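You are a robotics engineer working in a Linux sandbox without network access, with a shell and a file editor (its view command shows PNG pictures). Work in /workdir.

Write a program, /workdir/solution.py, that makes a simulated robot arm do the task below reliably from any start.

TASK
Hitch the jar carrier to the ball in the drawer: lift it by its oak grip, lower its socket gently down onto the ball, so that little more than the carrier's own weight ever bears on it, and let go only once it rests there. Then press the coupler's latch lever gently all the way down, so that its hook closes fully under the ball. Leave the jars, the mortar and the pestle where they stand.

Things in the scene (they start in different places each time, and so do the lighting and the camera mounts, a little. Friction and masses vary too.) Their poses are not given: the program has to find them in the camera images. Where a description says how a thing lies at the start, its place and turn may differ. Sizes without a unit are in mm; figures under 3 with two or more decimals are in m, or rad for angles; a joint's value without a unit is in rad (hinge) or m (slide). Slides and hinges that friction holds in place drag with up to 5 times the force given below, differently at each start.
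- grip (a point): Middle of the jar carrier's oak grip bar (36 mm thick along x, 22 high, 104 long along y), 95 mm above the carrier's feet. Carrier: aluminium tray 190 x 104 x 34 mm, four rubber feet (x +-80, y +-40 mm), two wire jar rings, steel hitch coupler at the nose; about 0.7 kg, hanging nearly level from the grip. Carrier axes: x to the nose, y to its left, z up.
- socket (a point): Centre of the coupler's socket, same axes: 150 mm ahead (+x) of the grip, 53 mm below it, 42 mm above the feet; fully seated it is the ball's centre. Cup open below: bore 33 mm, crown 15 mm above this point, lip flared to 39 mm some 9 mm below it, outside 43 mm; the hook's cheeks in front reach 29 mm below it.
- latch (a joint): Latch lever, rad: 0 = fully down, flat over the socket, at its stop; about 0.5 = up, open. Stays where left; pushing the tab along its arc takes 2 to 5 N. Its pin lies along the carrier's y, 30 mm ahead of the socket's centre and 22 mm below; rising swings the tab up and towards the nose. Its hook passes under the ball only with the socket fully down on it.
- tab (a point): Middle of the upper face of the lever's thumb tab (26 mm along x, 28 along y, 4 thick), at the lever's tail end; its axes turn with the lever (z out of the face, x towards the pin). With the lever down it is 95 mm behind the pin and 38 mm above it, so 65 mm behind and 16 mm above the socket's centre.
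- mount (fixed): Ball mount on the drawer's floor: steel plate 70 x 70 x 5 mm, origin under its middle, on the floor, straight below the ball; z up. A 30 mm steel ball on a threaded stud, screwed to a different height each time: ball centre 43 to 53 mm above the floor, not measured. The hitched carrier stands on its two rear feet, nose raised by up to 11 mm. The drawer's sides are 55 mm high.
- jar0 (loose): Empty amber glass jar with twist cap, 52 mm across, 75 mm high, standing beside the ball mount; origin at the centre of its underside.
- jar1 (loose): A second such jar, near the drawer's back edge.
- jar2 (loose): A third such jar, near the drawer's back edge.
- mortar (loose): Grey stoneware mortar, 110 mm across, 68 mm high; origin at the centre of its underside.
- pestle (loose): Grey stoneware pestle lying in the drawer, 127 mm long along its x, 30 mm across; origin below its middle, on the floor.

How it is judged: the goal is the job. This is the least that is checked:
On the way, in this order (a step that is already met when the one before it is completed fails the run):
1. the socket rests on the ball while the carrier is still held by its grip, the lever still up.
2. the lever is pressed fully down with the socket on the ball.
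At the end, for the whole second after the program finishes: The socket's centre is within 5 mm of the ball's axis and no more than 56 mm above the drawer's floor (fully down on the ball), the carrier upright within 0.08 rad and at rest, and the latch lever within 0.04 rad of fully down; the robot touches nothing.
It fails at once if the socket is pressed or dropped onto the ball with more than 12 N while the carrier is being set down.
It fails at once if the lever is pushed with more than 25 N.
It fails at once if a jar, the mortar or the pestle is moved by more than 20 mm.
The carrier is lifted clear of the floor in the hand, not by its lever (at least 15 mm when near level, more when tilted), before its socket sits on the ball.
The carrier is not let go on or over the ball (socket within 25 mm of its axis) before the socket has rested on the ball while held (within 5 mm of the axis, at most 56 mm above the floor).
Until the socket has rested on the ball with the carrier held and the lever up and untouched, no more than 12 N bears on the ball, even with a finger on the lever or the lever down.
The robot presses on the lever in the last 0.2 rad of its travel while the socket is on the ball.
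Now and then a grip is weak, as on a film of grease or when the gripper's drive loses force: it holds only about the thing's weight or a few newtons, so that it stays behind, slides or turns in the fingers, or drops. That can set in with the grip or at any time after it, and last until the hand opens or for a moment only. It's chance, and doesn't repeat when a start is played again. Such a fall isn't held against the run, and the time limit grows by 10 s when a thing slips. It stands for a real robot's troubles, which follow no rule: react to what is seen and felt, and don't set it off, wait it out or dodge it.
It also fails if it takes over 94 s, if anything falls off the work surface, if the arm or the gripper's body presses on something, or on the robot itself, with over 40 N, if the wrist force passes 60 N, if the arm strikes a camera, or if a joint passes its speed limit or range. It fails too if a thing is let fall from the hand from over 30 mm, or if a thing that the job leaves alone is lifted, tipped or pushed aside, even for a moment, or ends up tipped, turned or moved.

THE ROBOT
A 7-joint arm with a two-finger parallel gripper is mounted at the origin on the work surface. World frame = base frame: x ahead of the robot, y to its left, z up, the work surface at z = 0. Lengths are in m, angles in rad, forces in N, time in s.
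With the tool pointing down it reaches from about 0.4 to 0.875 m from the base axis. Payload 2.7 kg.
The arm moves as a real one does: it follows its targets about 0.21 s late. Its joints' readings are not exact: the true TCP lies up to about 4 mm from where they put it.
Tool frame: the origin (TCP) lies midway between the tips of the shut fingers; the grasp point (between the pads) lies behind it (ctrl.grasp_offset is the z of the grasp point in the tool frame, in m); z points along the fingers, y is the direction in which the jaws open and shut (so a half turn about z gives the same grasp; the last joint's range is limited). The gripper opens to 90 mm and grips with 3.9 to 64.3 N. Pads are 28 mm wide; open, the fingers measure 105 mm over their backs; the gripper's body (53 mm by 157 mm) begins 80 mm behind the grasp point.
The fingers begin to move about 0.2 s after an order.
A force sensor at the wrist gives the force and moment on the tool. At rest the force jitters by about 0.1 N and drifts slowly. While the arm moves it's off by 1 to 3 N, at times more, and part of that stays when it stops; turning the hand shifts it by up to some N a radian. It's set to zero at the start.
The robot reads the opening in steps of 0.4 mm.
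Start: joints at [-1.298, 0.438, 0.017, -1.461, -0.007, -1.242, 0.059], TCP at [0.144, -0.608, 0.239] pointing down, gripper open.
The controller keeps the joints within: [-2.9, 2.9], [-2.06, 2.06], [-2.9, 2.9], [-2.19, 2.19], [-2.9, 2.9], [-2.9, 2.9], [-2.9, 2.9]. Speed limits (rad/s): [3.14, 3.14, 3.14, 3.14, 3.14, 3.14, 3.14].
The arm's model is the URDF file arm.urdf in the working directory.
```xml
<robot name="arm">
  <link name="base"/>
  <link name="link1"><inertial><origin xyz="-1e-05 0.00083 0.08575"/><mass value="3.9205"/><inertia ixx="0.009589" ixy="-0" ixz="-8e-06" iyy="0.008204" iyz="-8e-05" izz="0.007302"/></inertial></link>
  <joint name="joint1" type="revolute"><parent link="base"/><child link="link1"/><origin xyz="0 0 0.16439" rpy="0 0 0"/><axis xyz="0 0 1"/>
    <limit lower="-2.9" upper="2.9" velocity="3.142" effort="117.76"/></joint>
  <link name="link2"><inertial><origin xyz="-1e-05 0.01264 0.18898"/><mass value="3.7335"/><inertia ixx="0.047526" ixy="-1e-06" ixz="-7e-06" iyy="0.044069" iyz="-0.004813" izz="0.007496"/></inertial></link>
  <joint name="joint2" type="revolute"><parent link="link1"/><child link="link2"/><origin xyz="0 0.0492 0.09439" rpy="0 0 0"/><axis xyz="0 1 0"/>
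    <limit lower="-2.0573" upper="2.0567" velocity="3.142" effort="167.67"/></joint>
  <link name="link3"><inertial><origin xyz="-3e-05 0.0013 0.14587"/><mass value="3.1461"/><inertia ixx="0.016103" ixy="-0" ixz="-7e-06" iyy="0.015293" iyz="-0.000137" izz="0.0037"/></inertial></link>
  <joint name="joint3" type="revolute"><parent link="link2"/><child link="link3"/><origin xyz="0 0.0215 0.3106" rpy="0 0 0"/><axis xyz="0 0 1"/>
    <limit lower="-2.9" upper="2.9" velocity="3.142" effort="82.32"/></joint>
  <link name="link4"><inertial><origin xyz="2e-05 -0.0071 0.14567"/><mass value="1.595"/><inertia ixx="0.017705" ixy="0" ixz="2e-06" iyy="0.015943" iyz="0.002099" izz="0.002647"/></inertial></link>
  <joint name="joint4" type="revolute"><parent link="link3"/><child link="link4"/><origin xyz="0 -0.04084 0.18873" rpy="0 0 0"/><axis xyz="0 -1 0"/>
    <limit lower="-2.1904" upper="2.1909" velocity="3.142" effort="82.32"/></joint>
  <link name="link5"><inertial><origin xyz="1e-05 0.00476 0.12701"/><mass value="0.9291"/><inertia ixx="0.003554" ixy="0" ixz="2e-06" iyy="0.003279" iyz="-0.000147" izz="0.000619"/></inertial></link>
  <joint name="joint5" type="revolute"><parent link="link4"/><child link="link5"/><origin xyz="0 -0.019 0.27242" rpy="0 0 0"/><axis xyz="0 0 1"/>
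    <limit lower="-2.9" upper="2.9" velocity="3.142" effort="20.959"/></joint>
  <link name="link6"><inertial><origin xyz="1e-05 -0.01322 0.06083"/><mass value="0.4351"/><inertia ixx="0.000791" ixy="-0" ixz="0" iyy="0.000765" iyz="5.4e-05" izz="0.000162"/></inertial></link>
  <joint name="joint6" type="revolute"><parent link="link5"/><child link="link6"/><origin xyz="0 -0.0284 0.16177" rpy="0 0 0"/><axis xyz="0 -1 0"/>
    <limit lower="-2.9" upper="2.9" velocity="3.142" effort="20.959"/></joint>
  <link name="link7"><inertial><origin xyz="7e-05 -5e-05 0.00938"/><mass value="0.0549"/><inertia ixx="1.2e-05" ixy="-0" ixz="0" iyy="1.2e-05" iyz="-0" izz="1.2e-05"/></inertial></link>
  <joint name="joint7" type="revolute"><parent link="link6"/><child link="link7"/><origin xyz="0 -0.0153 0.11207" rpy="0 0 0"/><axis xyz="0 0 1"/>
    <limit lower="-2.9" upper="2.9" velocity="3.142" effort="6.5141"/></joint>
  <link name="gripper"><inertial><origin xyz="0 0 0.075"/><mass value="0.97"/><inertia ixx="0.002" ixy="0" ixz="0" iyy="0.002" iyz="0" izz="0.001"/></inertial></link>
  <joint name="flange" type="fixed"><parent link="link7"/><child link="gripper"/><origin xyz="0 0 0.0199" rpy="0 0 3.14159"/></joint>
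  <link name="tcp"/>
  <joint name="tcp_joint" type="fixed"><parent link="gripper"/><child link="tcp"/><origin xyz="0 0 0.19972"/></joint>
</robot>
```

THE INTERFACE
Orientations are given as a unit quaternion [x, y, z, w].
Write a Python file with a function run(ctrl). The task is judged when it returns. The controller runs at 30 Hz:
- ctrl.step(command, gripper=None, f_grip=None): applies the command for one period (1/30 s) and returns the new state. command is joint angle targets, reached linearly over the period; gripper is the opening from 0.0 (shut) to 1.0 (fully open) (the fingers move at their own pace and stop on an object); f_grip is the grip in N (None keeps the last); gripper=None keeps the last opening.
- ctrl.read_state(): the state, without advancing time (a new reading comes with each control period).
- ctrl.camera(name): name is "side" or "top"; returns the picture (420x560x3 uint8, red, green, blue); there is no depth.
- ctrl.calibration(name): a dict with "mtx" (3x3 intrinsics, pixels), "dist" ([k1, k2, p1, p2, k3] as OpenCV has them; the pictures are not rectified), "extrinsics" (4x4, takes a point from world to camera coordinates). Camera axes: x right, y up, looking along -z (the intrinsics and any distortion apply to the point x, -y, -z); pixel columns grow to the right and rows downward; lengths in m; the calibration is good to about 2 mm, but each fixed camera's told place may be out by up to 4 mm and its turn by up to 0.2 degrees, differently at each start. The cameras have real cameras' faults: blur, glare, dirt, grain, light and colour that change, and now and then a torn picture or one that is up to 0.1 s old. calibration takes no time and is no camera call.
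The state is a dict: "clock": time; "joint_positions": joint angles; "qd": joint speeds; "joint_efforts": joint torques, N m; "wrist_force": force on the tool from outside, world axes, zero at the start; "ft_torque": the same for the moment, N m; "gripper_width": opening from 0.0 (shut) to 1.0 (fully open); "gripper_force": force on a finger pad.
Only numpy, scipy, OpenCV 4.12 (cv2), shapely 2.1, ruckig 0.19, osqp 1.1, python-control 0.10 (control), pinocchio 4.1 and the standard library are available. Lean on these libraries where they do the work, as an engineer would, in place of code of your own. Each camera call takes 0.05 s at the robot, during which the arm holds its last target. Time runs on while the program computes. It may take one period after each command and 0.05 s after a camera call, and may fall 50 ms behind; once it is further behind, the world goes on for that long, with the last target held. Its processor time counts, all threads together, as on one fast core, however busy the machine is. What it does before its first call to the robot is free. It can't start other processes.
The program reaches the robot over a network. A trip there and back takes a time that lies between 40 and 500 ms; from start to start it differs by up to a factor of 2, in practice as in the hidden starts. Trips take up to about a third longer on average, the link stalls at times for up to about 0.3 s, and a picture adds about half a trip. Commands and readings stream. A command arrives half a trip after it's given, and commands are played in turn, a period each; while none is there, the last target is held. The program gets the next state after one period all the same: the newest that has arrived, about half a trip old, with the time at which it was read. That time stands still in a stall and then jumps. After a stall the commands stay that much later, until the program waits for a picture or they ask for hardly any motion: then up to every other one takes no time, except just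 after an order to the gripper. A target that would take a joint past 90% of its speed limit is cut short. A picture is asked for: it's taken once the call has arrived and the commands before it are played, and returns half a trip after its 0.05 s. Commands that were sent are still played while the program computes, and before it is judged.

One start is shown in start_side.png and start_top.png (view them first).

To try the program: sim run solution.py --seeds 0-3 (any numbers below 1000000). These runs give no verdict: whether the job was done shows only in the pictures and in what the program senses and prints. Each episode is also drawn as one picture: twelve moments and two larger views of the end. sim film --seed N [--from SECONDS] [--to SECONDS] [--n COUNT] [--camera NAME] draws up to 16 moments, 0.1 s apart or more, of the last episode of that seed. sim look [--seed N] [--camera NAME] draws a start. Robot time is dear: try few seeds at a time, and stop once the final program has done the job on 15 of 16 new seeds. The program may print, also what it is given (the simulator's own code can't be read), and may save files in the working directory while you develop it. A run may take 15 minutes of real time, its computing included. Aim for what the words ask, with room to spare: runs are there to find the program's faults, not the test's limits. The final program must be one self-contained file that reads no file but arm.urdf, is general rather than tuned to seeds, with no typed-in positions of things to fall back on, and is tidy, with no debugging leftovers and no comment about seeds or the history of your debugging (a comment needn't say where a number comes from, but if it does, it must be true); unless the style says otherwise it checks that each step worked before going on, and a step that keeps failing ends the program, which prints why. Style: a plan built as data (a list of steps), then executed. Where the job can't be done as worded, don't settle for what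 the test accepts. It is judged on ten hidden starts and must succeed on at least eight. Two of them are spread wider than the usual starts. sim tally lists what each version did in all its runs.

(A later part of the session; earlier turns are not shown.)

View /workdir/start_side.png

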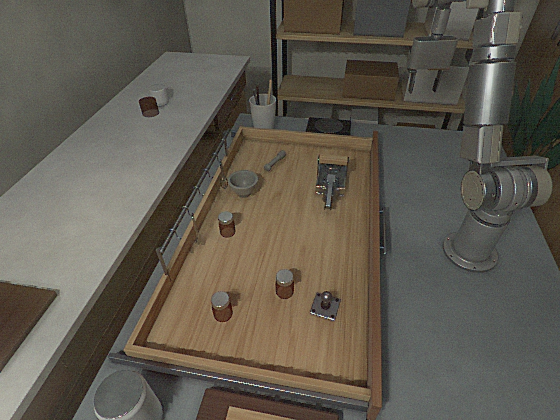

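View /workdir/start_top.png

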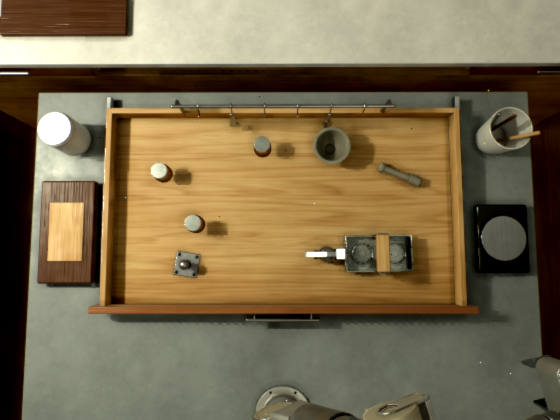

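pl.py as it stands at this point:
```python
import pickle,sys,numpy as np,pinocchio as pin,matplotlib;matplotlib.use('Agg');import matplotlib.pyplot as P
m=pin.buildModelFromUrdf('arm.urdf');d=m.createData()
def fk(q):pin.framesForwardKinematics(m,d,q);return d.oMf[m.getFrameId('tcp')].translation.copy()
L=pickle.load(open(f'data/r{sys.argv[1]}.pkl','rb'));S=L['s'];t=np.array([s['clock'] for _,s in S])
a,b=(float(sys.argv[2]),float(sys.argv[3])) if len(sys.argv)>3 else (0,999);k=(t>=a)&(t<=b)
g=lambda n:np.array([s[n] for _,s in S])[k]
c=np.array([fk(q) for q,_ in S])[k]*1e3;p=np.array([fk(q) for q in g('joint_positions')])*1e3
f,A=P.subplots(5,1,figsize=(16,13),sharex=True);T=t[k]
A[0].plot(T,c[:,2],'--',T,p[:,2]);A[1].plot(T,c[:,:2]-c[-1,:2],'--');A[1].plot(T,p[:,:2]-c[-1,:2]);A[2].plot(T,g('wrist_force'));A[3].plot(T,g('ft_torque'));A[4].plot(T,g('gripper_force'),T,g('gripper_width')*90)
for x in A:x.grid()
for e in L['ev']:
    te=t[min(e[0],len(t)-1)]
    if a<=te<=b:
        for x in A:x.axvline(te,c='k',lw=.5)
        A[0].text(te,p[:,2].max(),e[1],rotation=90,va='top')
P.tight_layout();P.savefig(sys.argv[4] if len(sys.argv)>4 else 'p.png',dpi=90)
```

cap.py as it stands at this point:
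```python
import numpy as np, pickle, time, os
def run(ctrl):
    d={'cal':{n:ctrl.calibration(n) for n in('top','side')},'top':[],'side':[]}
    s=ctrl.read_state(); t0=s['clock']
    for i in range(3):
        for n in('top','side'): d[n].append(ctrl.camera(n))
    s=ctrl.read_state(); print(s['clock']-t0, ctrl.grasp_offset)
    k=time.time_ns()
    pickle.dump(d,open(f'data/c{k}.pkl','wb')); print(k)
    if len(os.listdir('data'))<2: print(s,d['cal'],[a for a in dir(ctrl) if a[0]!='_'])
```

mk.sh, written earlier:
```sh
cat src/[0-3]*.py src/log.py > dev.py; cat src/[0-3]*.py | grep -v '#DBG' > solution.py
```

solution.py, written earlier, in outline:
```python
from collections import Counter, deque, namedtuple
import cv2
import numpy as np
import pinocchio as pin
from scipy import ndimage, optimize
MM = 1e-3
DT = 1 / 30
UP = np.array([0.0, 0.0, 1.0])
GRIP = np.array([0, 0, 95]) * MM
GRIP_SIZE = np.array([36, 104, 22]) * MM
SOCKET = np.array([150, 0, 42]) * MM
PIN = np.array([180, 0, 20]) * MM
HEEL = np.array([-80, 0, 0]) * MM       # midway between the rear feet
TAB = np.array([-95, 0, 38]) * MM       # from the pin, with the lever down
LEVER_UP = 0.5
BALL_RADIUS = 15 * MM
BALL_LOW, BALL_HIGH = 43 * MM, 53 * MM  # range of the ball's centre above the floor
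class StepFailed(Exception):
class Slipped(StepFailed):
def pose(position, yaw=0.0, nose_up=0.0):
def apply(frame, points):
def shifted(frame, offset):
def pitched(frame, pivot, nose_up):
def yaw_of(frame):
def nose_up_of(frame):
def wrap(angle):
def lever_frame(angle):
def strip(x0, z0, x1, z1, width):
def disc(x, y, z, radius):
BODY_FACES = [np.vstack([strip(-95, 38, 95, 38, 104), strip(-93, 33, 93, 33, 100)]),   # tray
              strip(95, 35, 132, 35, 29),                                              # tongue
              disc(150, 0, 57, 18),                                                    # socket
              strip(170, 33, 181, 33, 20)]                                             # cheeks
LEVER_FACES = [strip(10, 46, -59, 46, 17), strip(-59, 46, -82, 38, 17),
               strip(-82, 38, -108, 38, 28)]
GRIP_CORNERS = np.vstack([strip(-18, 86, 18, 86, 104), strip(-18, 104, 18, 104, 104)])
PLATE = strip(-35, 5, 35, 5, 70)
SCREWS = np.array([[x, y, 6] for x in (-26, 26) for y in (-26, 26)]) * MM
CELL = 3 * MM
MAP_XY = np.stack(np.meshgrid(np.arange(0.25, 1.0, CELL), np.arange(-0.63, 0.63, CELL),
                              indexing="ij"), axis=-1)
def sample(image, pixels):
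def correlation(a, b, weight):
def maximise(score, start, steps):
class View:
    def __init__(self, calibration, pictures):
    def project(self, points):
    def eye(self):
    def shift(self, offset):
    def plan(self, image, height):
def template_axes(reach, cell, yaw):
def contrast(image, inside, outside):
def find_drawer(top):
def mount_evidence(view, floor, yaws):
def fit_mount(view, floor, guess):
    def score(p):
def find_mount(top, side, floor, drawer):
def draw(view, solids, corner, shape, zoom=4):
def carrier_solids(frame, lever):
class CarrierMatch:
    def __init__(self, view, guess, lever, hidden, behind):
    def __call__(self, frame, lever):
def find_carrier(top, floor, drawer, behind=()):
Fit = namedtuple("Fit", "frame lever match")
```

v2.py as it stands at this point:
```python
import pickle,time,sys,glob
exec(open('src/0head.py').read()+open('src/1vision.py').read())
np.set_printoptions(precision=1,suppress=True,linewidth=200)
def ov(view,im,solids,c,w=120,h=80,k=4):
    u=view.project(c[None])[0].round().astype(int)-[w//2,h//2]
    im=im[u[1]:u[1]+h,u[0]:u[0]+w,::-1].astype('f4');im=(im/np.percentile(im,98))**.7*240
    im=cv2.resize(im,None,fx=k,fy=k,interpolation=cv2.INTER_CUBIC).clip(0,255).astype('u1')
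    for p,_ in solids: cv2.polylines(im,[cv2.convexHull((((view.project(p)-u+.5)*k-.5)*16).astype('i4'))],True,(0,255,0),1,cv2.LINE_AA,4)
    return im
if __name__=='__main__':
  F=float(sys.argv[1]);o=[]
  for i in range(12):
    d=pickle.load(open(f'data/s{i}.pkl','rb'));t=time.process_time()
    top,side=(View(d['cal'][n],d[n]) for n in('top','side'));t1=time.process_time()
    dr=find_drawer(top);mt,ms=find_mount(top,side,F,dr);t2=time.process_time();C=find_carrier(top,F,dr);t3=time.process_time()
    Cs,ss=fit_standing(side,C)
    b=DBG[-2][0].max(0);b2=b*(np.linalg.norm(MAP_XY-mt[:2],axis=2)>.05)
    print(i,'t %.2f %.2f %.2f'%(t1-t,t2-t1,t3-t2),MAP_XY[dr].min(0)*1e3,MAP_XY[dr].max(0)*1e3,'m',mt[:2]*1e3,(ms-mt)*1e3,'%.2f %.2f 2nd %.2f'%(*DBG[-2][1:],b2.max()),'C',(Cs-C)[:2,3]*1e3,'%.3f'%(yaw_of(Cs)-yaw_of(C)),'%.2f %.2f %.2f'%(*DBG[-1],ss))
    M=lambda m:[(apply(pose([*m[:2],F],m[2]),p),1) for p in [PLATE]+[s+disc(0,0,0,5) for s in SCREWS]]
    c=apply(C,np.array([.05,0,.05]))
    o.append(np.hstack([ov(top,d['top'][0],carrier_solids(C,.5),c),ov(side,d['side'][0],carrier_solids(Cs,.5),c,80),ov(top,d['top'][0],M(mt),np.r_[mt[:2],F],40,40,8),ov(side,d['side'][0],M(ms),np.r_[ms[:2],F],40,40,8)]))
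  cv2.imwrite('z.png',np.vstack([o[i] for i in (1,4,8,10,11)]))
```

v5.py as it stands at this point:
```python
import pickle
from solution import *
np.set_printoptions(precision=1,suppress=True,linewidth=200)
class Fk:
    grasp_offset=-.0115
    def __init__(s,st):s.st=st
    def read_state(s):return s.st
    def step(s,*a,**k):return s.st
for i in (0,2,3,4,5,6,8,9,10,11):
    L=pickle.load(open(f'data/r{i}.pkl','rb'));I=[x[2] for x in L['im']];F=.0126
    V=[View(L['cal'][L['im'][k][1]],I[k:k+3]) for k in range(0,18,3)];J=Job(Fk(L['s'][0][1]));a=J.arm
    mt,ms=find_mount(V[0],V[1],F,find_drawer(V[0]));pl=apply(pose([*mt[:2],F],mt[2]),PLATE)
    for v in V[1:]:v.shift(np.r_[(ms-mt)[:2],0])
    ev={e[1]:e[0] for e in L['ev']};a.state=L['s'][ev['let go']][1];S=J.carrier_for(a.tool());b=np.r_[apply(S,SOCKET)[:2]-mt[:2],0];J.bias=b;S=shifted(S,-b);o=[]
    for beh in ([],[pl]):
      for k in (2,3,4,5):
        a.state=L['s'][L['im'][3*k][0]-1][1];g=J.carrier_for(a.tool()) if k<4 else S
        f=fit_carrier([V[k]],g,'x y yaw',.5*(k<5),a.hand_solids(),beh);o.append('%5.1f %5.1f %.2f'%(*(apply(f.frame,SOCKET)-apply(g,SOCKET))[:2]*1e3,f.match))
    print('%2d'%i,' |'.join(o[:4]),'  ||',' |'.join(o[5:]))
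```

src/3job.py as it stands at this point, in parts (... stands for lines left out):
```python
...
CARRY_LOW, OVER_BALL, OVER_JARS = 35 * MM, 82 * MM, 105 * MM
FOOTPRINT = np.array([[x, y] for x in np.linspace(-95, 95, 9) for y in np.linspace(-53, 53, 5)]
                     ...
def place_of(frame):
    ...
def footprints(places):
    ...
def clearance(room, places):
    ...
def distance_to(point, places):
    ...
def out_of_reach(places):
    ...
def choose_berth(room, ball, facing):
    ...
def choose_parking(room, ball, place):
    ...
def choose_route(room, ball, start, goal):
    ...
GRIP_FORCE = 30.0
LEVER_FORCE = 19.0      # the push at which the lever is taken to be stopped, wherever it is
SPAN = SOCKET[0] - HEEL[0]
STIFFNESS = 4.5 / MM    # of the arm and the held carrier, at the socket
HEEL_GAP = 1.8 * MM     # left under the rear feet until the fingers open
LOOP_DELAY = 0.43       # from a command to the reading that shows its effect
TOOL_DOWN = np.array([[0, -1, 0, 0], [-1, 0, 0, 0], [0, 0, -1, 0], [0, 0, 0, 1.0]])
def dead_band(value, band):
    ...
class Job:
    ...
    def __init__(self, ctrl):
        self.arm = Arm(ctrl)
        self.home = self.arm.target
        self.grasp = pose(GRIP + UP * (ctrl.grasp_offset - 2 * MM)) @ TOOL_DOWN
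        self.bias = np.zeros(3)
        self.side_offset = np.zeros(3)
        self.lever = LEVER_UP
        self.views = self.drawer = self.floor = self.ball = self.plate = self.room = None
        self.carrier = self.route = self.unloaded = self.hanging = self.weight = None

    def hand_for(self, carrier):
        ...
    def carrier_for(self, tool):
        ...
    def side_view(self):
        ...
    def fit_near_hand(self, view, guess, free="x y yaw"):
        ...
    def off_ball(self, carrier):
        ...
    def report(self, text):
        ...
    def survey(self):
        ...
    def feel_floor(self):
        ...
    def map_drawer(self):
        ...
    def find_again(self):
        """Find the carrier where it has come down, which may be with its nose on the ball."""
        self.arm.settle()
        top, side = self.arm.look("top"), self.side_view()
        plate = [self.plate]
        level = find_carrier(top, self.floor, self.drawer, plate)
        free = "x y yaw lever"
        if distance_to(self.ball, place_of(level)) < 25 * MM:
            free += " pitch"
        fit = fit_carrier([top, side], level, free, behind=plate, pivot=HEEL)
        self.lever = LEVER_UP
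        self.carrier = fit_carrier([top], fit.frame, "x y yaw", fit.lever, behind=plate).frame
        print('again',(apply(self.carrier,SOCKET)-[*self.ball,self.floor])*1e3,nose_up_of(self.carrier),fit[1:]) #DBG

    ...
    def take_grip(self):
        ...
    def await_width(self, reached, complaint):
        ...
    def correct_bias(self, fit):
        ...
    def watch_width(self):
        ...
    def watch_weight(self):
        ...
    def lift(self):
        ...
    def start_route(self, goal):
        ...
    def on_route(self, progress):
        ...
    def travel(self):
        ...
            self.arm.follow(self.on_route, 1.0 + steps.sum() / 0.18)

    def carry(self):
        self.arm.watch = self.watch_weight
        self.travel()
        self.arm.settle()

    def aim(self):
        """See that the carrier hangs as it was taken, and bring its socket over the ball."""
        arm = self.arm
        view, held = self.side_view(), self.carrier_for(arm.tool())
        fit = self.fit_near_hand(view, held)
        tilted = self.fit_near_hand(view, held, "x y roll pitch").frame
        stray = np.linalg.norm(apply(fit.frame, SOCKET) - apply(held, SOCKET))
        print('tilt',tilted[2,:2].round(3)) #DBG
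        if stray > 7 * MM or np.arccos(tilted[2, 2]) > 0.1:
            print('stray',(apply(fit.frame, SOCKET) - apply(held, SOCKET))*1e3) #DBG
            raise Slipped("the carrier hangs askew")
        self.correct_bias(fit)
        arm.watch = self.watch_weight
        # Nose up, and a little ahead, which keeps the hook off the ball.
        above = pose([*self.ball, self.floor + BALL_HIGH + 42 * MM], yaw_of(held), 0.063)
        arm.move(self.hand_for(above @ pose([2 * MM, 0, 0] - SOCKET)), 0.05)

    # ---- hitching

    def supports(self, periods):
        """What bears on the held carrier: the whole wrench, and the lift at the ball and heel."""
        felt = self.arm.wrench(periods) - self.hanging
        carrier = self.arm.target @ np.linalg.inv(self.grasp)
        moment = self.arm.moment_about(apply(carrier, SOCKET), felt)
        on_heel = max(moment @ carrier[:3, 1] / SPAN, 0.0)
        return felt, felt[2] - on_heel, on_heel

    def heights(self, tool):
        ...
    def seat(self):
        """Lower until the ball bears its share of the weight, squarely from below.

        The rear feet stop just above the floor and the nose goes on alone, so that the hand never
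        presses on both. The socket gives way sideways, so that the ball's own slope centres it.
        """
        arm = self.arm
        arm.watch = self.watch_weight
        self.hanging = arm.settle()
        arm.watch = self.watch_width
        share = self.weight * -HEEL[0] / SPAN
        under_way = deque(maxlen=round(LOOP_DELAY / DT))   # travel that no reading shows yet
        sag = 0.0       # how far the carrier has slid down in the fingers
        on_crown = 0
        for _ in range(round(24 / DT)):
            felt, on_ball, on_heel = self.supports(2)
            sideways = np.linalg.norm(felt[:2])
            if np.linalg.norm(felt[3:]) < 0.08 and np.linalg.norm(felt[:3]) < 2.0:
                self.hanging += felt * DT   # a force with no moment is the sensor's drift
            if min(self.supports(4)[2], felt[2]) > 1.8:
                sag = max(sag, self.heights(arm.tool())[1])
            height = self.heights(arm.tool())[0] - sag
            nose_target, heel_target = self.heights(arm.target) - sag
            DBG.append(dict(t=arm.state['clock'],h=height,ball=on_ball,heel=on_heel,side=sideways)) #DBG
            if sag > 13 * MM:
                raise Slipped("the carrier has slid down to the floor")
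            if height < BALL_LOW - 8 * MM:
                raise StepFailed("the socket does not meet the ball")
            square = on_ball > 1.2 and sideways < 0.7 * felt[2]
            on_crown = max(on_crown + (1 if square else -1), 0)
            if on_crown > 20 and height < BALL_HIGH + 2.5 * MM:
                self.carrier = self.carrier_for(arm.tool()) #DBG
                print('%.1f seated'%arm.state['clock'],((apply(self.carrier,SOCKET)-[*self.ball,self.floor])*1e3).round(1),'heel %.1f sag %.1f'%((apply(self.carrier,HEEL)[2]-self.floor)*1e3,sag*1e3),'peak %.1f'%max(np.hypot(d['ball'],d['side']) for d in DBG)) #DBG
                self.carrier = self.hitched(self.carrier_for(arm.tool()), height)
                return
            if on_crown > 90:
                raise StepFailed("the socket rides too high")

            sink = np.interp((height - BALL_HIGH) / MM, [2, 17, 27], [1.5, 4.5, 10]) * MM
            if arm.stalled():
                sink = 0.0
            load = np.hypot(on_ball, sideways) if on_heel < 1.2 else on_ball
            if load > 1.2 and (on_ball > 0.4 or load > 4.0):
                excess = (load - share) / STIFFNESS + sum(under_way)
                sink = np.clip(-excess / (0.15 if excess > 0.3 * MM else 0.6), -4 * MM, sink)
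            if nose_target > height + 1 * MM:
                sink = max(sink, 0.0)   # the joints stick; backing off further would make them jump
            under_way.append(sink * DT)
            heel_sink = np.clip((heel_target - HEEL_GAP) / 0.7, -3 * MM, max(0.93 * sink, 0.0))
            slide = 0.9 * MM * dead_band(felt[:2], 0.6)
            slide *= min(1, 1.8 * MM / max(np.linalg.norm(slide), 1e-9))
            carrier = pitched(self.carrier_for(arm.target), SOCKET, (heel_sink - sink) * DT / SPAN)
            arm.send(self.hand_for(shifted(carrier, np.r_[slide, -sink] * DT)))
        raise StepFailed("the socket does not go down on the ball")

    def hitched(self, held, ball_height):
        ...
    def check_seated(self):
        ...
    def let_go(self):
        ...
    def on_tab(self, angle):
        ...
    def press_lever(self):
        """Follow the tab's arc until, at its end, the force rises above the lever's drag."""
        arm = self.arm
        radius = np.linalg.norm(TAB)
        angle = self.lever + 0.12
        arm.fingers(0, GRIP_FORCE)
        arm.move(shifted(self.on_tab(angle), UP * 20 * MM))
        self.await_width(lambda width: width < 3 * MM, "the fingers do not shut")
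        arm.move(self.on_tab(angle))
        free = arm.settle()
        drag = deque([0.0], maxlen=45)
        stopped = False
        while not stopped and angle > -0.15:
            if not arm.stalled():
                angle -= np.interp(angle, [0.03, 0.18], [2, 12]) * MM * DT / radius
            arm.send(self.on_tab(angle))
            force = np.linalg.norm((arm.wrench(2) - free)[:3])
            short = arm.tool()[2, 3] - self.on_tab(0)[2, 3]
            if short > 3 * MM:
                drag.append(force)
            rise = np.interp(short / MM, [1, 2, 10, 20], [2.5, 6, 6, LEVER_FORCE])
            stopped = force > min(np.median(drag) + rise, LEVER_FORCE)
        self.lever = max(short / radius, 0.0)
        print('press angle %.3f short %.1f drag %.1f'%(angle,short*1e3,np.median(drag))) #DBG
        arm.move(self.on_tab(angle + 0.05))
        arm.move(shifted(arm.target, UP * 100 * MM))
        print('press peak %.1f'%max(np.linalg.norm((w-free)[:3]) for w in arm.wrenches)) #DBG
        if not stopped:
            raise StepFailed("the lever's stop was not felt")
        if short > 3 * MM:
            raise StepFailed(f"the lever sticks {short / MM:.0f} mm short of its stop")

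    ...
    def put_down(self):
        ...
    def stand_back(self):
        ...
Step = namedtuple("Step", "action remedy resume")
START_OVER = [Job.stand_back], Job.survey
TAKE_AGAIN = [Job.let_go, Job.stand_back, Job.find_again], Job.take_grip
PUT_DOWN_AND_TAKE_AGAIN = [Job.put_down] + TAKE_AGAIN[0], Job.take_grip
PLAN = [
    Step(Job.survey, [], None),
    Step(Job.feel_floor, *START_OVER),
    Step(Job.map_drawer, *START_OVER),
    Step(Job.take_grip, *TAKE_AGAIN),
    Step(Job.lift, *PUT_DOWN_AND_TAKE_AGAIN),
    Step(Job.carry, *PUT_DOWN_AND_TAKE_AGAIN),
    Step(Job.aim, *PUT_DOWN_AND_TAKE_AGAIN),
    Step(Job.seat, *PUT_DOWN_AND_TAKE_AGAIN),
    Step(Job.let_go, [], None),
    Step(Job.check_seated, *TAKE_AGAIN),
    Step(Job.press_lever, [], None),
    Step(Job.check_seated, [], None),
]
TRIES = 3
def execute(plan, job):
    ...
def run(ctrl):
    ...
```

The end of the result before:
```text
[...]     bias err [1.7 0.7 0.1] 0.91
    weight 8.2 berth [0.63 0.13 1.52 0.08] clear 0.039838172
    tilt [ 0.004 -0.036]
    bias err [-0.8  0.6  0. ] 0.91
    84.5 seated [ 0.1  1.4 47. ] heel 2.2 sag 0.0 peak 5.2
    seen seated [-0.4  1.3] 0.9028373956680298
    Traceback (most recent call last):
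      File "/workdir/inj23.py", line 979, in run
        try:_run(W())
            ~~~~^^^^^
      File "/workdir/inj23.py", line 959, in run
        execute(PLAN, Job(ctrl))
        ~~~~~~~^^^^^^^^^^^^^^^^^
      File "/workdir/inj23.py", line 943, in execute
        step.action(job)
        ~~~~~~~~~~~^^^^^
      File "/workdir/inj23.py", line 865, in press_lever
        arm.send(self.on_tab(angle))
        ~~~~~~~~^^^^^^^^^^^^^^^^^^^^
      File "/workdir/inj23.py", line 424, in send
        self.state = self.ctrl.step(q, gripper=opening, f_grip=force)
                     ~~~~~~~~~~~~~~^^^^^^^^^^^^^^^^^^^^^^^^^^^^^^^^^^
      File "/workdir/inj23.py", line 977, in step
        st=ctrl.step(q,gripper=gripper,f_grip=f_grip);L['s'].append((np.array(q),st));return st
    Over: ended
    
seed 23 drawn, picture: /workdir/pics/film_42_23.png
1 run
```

```bash
cd /workdir; cat > v6.py <<'E'
import pickle,sys
from solution import *
exec(open('v2.py').read().split("linewidth=200)")[1].split("if __name")[0])
np.set_printoptions(precision=1,suppress=True,linewidth=200)
class Fk:
    grasp_offset=-.0115
    def __init__(s,st):s.st=st
    def read_state(s):return s.st
    def step(s,*a,**k):return s.st
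O=[]
for i in sys.argv[1:]:
    L=pickle.load(open(f'data/r{i}.pkl','rb'));I=[x[2] for x in L['im']];F=.0128
    V=[View(L['cal'][L['im'][k][1]],I[k:k+3]) for k in range(0,12,3)];J=Job(Fk(L['s'][0][1]));a=J.arm
    dr=find_drawer(V[0]);mt,ms=find_mount(V[0],V[1],F,dr);pl=apply(pose([*mt[:2],F],mt[2]),PLATE);C=find_carrier(V[0],F,dr)
    for v in V[1:]:v.shift(np.r_[(ms-mt)[:2],0])
    r=[]
    for k in (1,2,3):
        a.state=L['s'][max(L['im'][3*k][0]-1,0)][1];g=J.carrier_for(a.tool()) if k>1 else C
        f=fit_carrier([V[k]],g,'x y yaw',.5,a.hand_solids(),[pl]);print(i,k,(apply(f.frame,SOCKET)-apply(g,SOCKET))*1e3,'%.2f'%f.match)
        c=apply(g,np.array([.07,0,.05]));r.append(ov(V[k],I[3*k+1],carrier_solids(f.frame,.5),c,64,88,5))
        if k>1:r.append(ov(V[k],np.dstack([V[k].grey*255]*3),[],c,64,88,5))
    O.append(np.hstack(r))
    ev=[e for e in L['ev'] if e[1]=='let go'][0];a.state=L['s'][ev[0]][1];print('first let go: feet',(J.carrier_for(a.tool())[2,3]-F)*1e3)
cv2.imwrite('z.png',np.vstack(O))
E
python v6.py 13 21 23; python pl.py 21 42 52
```

View /workdir/z.png

View /workdir/p.png

```text
13 1 [ 0.2 -0.8  0. ] 0.97
13 2 [-1.1  0.3  0. ] 0.96
13 3 [-1.6  5.4  0. ] 0.93
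first let go: feet 1.7276431287012086
21 1 [-2.1  4.2  0. ] 0.94
21 2 [-4.7  8.9 -0. ] 0.92
21 3 [-5.7 15.8  0. ] 0.89
first let go: feet 2.5692576568746763
23 1 [2.8 3.5 0. ] 0.93
23 2 [2.3 6.9 0. ] 0.95
23 3 [-1.2 -1.7  0. ] 0.91
first let go: feet 0.5554524943367136
```

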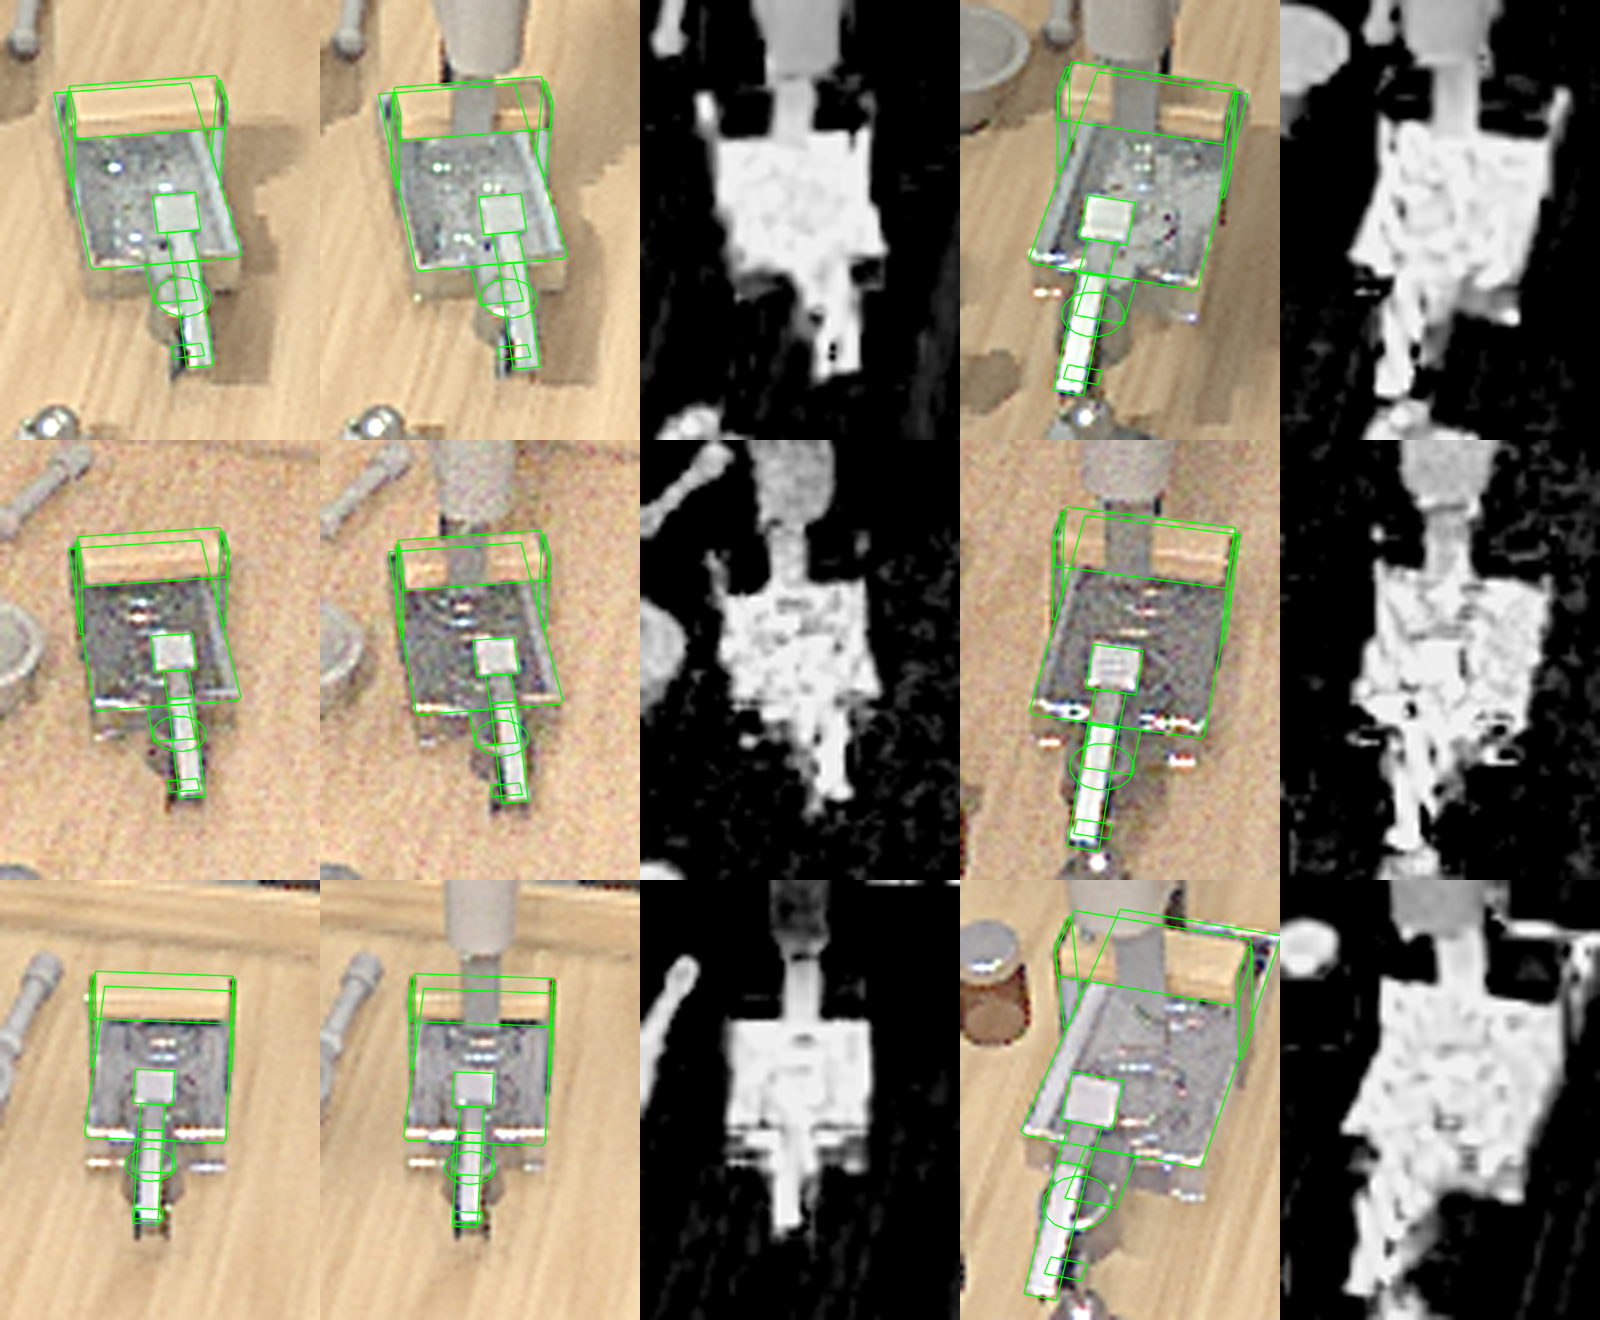

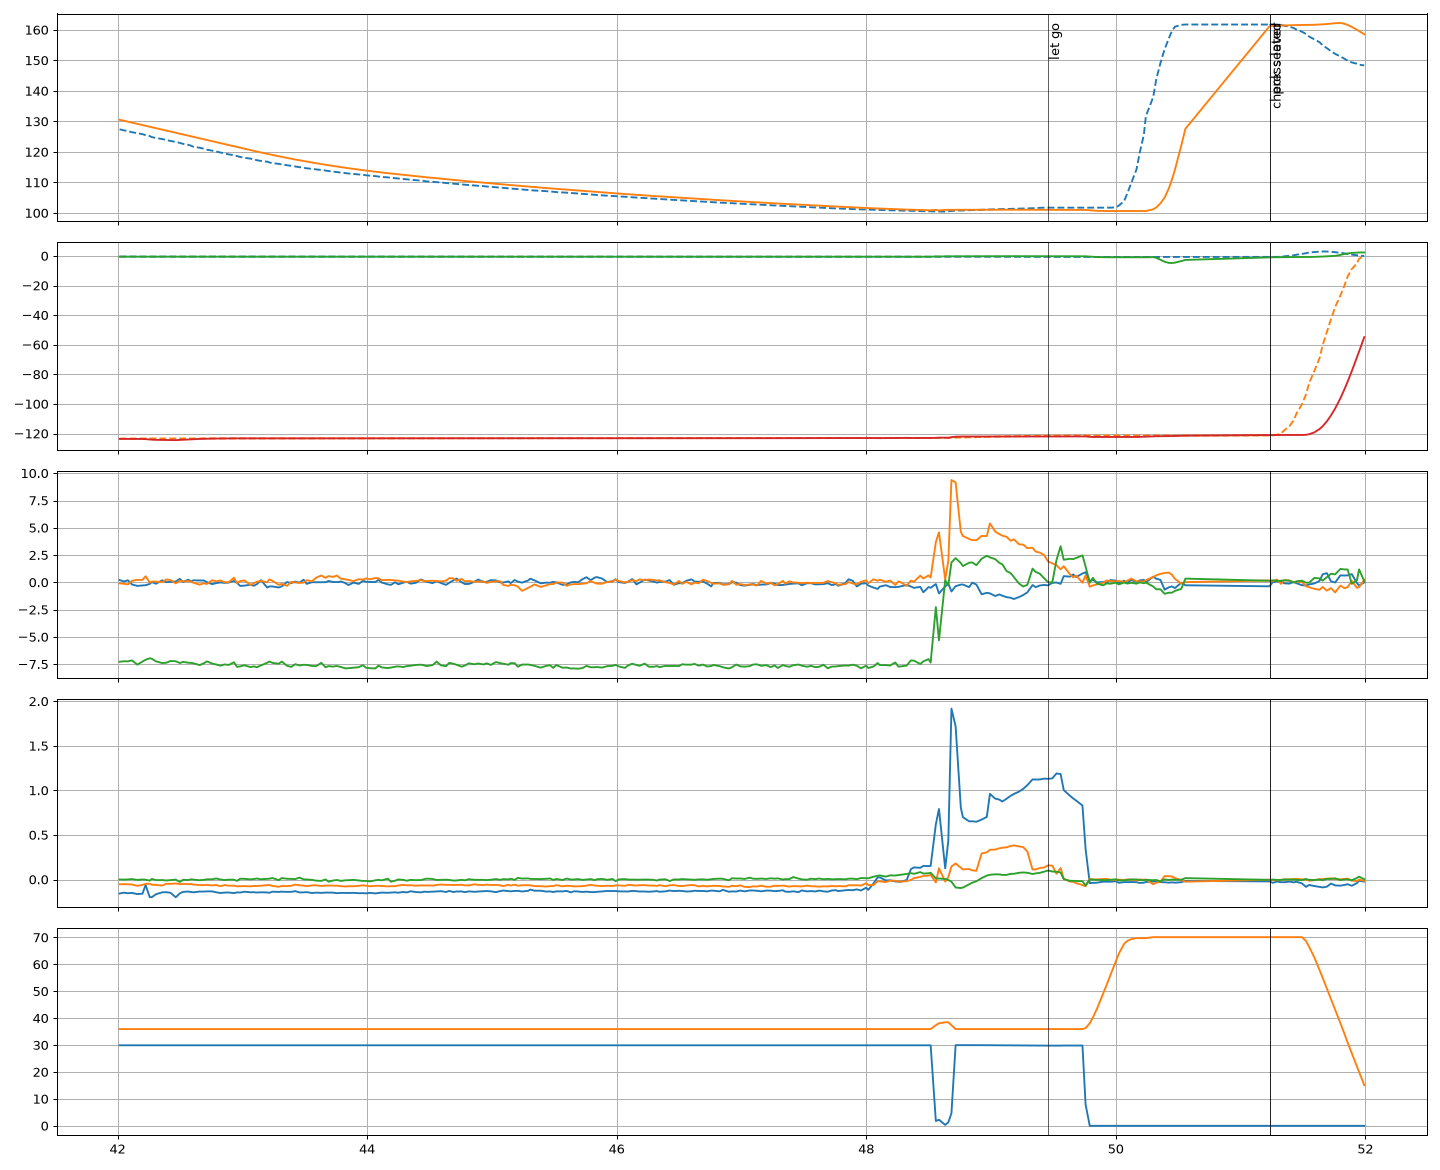

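```bash
cd /workdir; python - <<'E'
def rep(a,b):
    global s
    assert a in s,a
    s=s.replace(a,b)
def cut(a,b,new):
    global s
    i=s.index(a);j=s.index(b,i);s=s[:i]+new+s[j:]
s=open('src/3job.py').read()
cut('    def aim(self)','        arm.watch = self.watch_weight\n        # Nose','''    def aim(self):
        """See that the carrier hangs as it was taken, and bring its socket over the ball.

        A carrier that has slid down in the fingers looks nearer to the side camera. Up to a few
        mm, errors of calibration look the same; in between, the correction is split.
        """
        arm = self.arm
        view, held = self.side_view(), self.carrier_for(arm.tool())
        fit = self.fit_near_hand(view, held)
        tilted = self.fit_near_hand(view, held, "x y roll pitch").frame
        stray = (apply(fit.frame, SOCKET) - apply(held, SOCKET))[:2]
        sight = view.eye() - apply(held, SOCKET)
        sight /= np.linalg.norm(sight[:2])
        nearer = stray @ sight[:2]
        print('tilt',tilted[2,:2].round(3),'stray',(stray*1e3).round(1)) #DBG
        if nearer > 10 * MM or np.linalg.norm(stray) > 15 * MM or np.arccos(tilted[2, 2]) > 0.11:
            raise Slipped("the carrier hangs askew")
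        self.correct_bias(fit)
        doubt = max(nearer - 3 * MM, 0.0)
        self.bias[:2] += sight[:2] * doubt / 2
        self.feared_sag = sight[2] * doubt
''')
rep("        self.lever = LEVER_UP\n        self.views","        self.lever = LEVER_UP\n        self.feared_sag = 0.0\n        self.views")
rep("            sink = np.interp((height - BALL_HIGH) / MM,","            gap = height - BALL_HIGH - max(self.feared_sag - sag, 0.0)\n            sink = np.interp(gap / MM,")
rep('        self.arm.settle()\n        top, side = self.arm.look("top"), self.side','        top, side = self.arm.look("top"), self.side')
rep("        self.lever = max(short / radius, 0.0)\n","")
rep("        if short > 3 * MM:\n            raise","        self.lever = max(short / radius, 0.0)\n        if short > 3 * MM:\n            raise")
rep("        self.lever = LEVER_UP\n        self.carrier = fit_c","        self.carrier = fit_c")
rep("range(round(24 / DT))","range(round(30 / DT))")
open('src/3job.py','w').write(s)
E
sh mk.sh; sim run cap.py --seeds 100-129 >/dev/null; cat > v7.py <<'E'
import pickle,glob
from solution import *
O=[];F=.0127
for f in sorted(glob.glob('data/c*.pkl')):
    d=pickle.load(open(f,'rb'));top,side=(View(d['cal'][n],d[n]) for n in('top','side'));dr=find_drawer(top)
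    mt,ms=find_mount(top,side,F,dr);yaws=np.linspace(0,np.pi/2,10,endpoint=False)
    b=(mount_evidence(top,F,yaws)+ndimage.maximum_filter(mount_evidence(side,F,yaws),(3,17,17),mode='wrap')).max(0)*dr
    C=find_carrier(top,F,dr);side.shift(np.r_[(ms-mt)[:2],0]);room=find_obstacles(top,side,F,dr,C,mt[:2])
    B=choose_berth(room,mt[:2],np.pi/2);R=choose_route(room,mt[:2],place_of(C),B)
    print(len(O),'%.2f %.2f'%(b.max(),(b*(np.linalg.norm(MAP_XY-mt[:2],axis=2)>.04)).max()),((ms-mt)*1e3).round(),'%.2f %.2f'%(fit_carrier([top],C,'x y').match,fit_carrier([side],C,'x y').match),place_of(C).round(2),B.round(2),'%.0f %.0f'%(clearance(room,R[:,:3]).min()*1e3,R[:,3].max()*1e3))
    im=np.dstack([top.plan(d['top'][0][...,c].astype('f4'),.06) for c in(2,1,0)]);im=(im/np.percentile(im,95)*220).clip(0,255).astype('u1').copy()
    cv2.drawContours(im,cv2.findContours((room>0).astype('u1'),cv2.RETR_LIST,1)[0],-1,(0,0,255),1)
    for k in(0,10,20,30,40):cv2.polylines(im,[cv2.convexHull(((footprints(R[k,:3])-MAP_XY[0,0])/CELL)[:,::-1].astype('i4'))],True,(255,0,0) if k<40 else (0,160,0))
    O.append(im[:220,30:390])
cv2.imwrite('z.png',np.vstack([np.hstack(O[r*5:r*5+5]) for r in range(6)]))
E
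python v7.py
```

View /workdir/z.png

```text
0 2.85 1.46 [-2. -6.  5.] 0.98 0.94 [ 0.64 -0.04  1.96] [0.42 0.02 1.77] 15 82
1 2.81 1.50 [2. 9. 7.] 0.98 0.96 [ 0.53 -0.16  1.54] [0.62 0.1  1.32] 36 82
2 3.08 1.26 [-1. -0. -9.] 0.99 0.93 [ 0.6  -0.05  2.22] [0.55 0.04 1.57] 33 82
3 1.54 1.20 [ -4.  -2. -24.] 0.95 0.90 [ 0.43 -0.25  1.53] [ 0.54 -0.02  1.57] 68 82
4 2.40 1.15 [ 2.  2. 19.] 0.98 0.96 [ 0.5  -0.12  1.71] [0.57 0.16 1.57] 41 82
5 2.68 1.33 [2. 5. 2.] 0.97 0.96 [ 0.58 -0.11  1.51] [0.63 0.08 1.57] 42 82
6 2.25 1.41 [-8. -6. 12.] 0.98 0.92 [ 0.54 -0.12  1.7 ] [0.59 0.14 1.57] 71 82
7 3.30 1.83 [-3. 12.  4.] 0.98 0.93 [ 0.59 -0.22  1.21] [0.46 0.09 1.57] 42 82
8 2.63 1.50 [ 4.  8. 14.] 0.99 0.95 [ 0.42 -0.22  1.24] [0.51 0.03 1.57] 36 82
9 2.97 1.75 [15. -7. -1.] 0.98 0.95 [ 0.48 -0.33  1.31] [0.53 0.04 1.57] 53 82
10 2.74 1.49 [ 1. 14. -4.] 0.99 0.95 [ 0.41 -0.22  1.48] [0.48 0.08 1.57] 38 82
11 2.79 1.58 [5. 7. 7.] 0.97 0.94 [ 0.46 -0.17  1.56] [0.42 0.1  1.57] 49 82
12 3.14 1.60 [-2. -6.  8.] 0.98 0.94 [ 0.52 -0.18  1.14] [0.54 0.03 1.57] 47 82
13 3.02 1.38 [  1.   6. -25.] 0.95 0.96 [ 0.57 -0.23  1.53] [ 0.55 -0.09  1.57] 51 82
14 2.70 1.26 [-1. -1. -2.] 0.98 0.96 [ 0.49 -0.26  1.37] [ 0.52 -0.04  1.57] 61 82
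15 2.73 1.40 [-3.  0. 26.] 0.98 0.94 [ 0.63 -0.27  1.38] [0.51 0.   1.57] 32 82
16 2.61 1.26 [  3.   0. -16.] 0.98 0.96 [ 0.58 -0.14  1.59] [0.59 0.15 1.57] 55 82
17 2.53 1.27 [ 1. -1.  4.] 0.98 0.95 [ 0.44 -0.05  1.79] [0.47 0.15 1.57] 53 82
18 2.85 1.45 [ 5. -1. 20.] 0.99 0.95 [ 0.53 -0.19  1.72] [0.63 0.09 1.37] 44 82
19 3.09 1.35 [0. 4. 6.] 0.99 0.92 [ 0.63 -0.21  1.77] [0.57 0.11 1.57] 36 82
20 2.93 1.47 [1. 9. 1.] 0.99 0.95 [ 0.63 -0.15  1.84] [ 0.51 -0.03  1.57] 26 82
21 2.90 1.58 [ 6. -3.  5.] 0.98 0.95 [ 0.47 -0.19  1.64] [0.52 0.06 1.57] 48 82
22 2.78 1.43 [ 8. 11. 22.] 0.97 0.93 [ 0.49 -0.2   1.1 ] [ 0.61 -0.03  1.52] 46 82
23 2.93 1.46 [-2. -6. -5.] 0.96 0.96 [ 0.64 -0.1   1.74] [0.62 0.12 1.57] 34 82
24 2.95 1.18 [ 1.  4. -1.] 0.99 0.96 [ 0.53 -0.2   1.28] [0.51 0.21 1.57] 71 82
25 2.80 1.76 [-15.   4.  -1.] 0.99 0.93 [ 0.66 -0.23  1.75] [0.62 0.16 1.57] 24 82
26 2.98 1.37 [ 2.  4. 29.] 0.96 0.91 [ 0.63 -0.12  1.65] [0.64 0.06 1.57] 26 82
27 3.05 1.29 [-3. -2. -5.] 0.93 0.96 [ 0.56 -0.08  1.75] [0.41 0.08 1.57] 44 82
28 2.83 1.28 [-0.  6. 27.] 0.99 0.95 [ 0.6  -0.27  1.65] [ 0.58 -0.    1.17] 44 82
29 2.87 1.39 [ 1. -2. -3.] 0.99 0.95 [ 0.51 -0.19  1.61] [0.42 0.03 1.67] 47 82
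```

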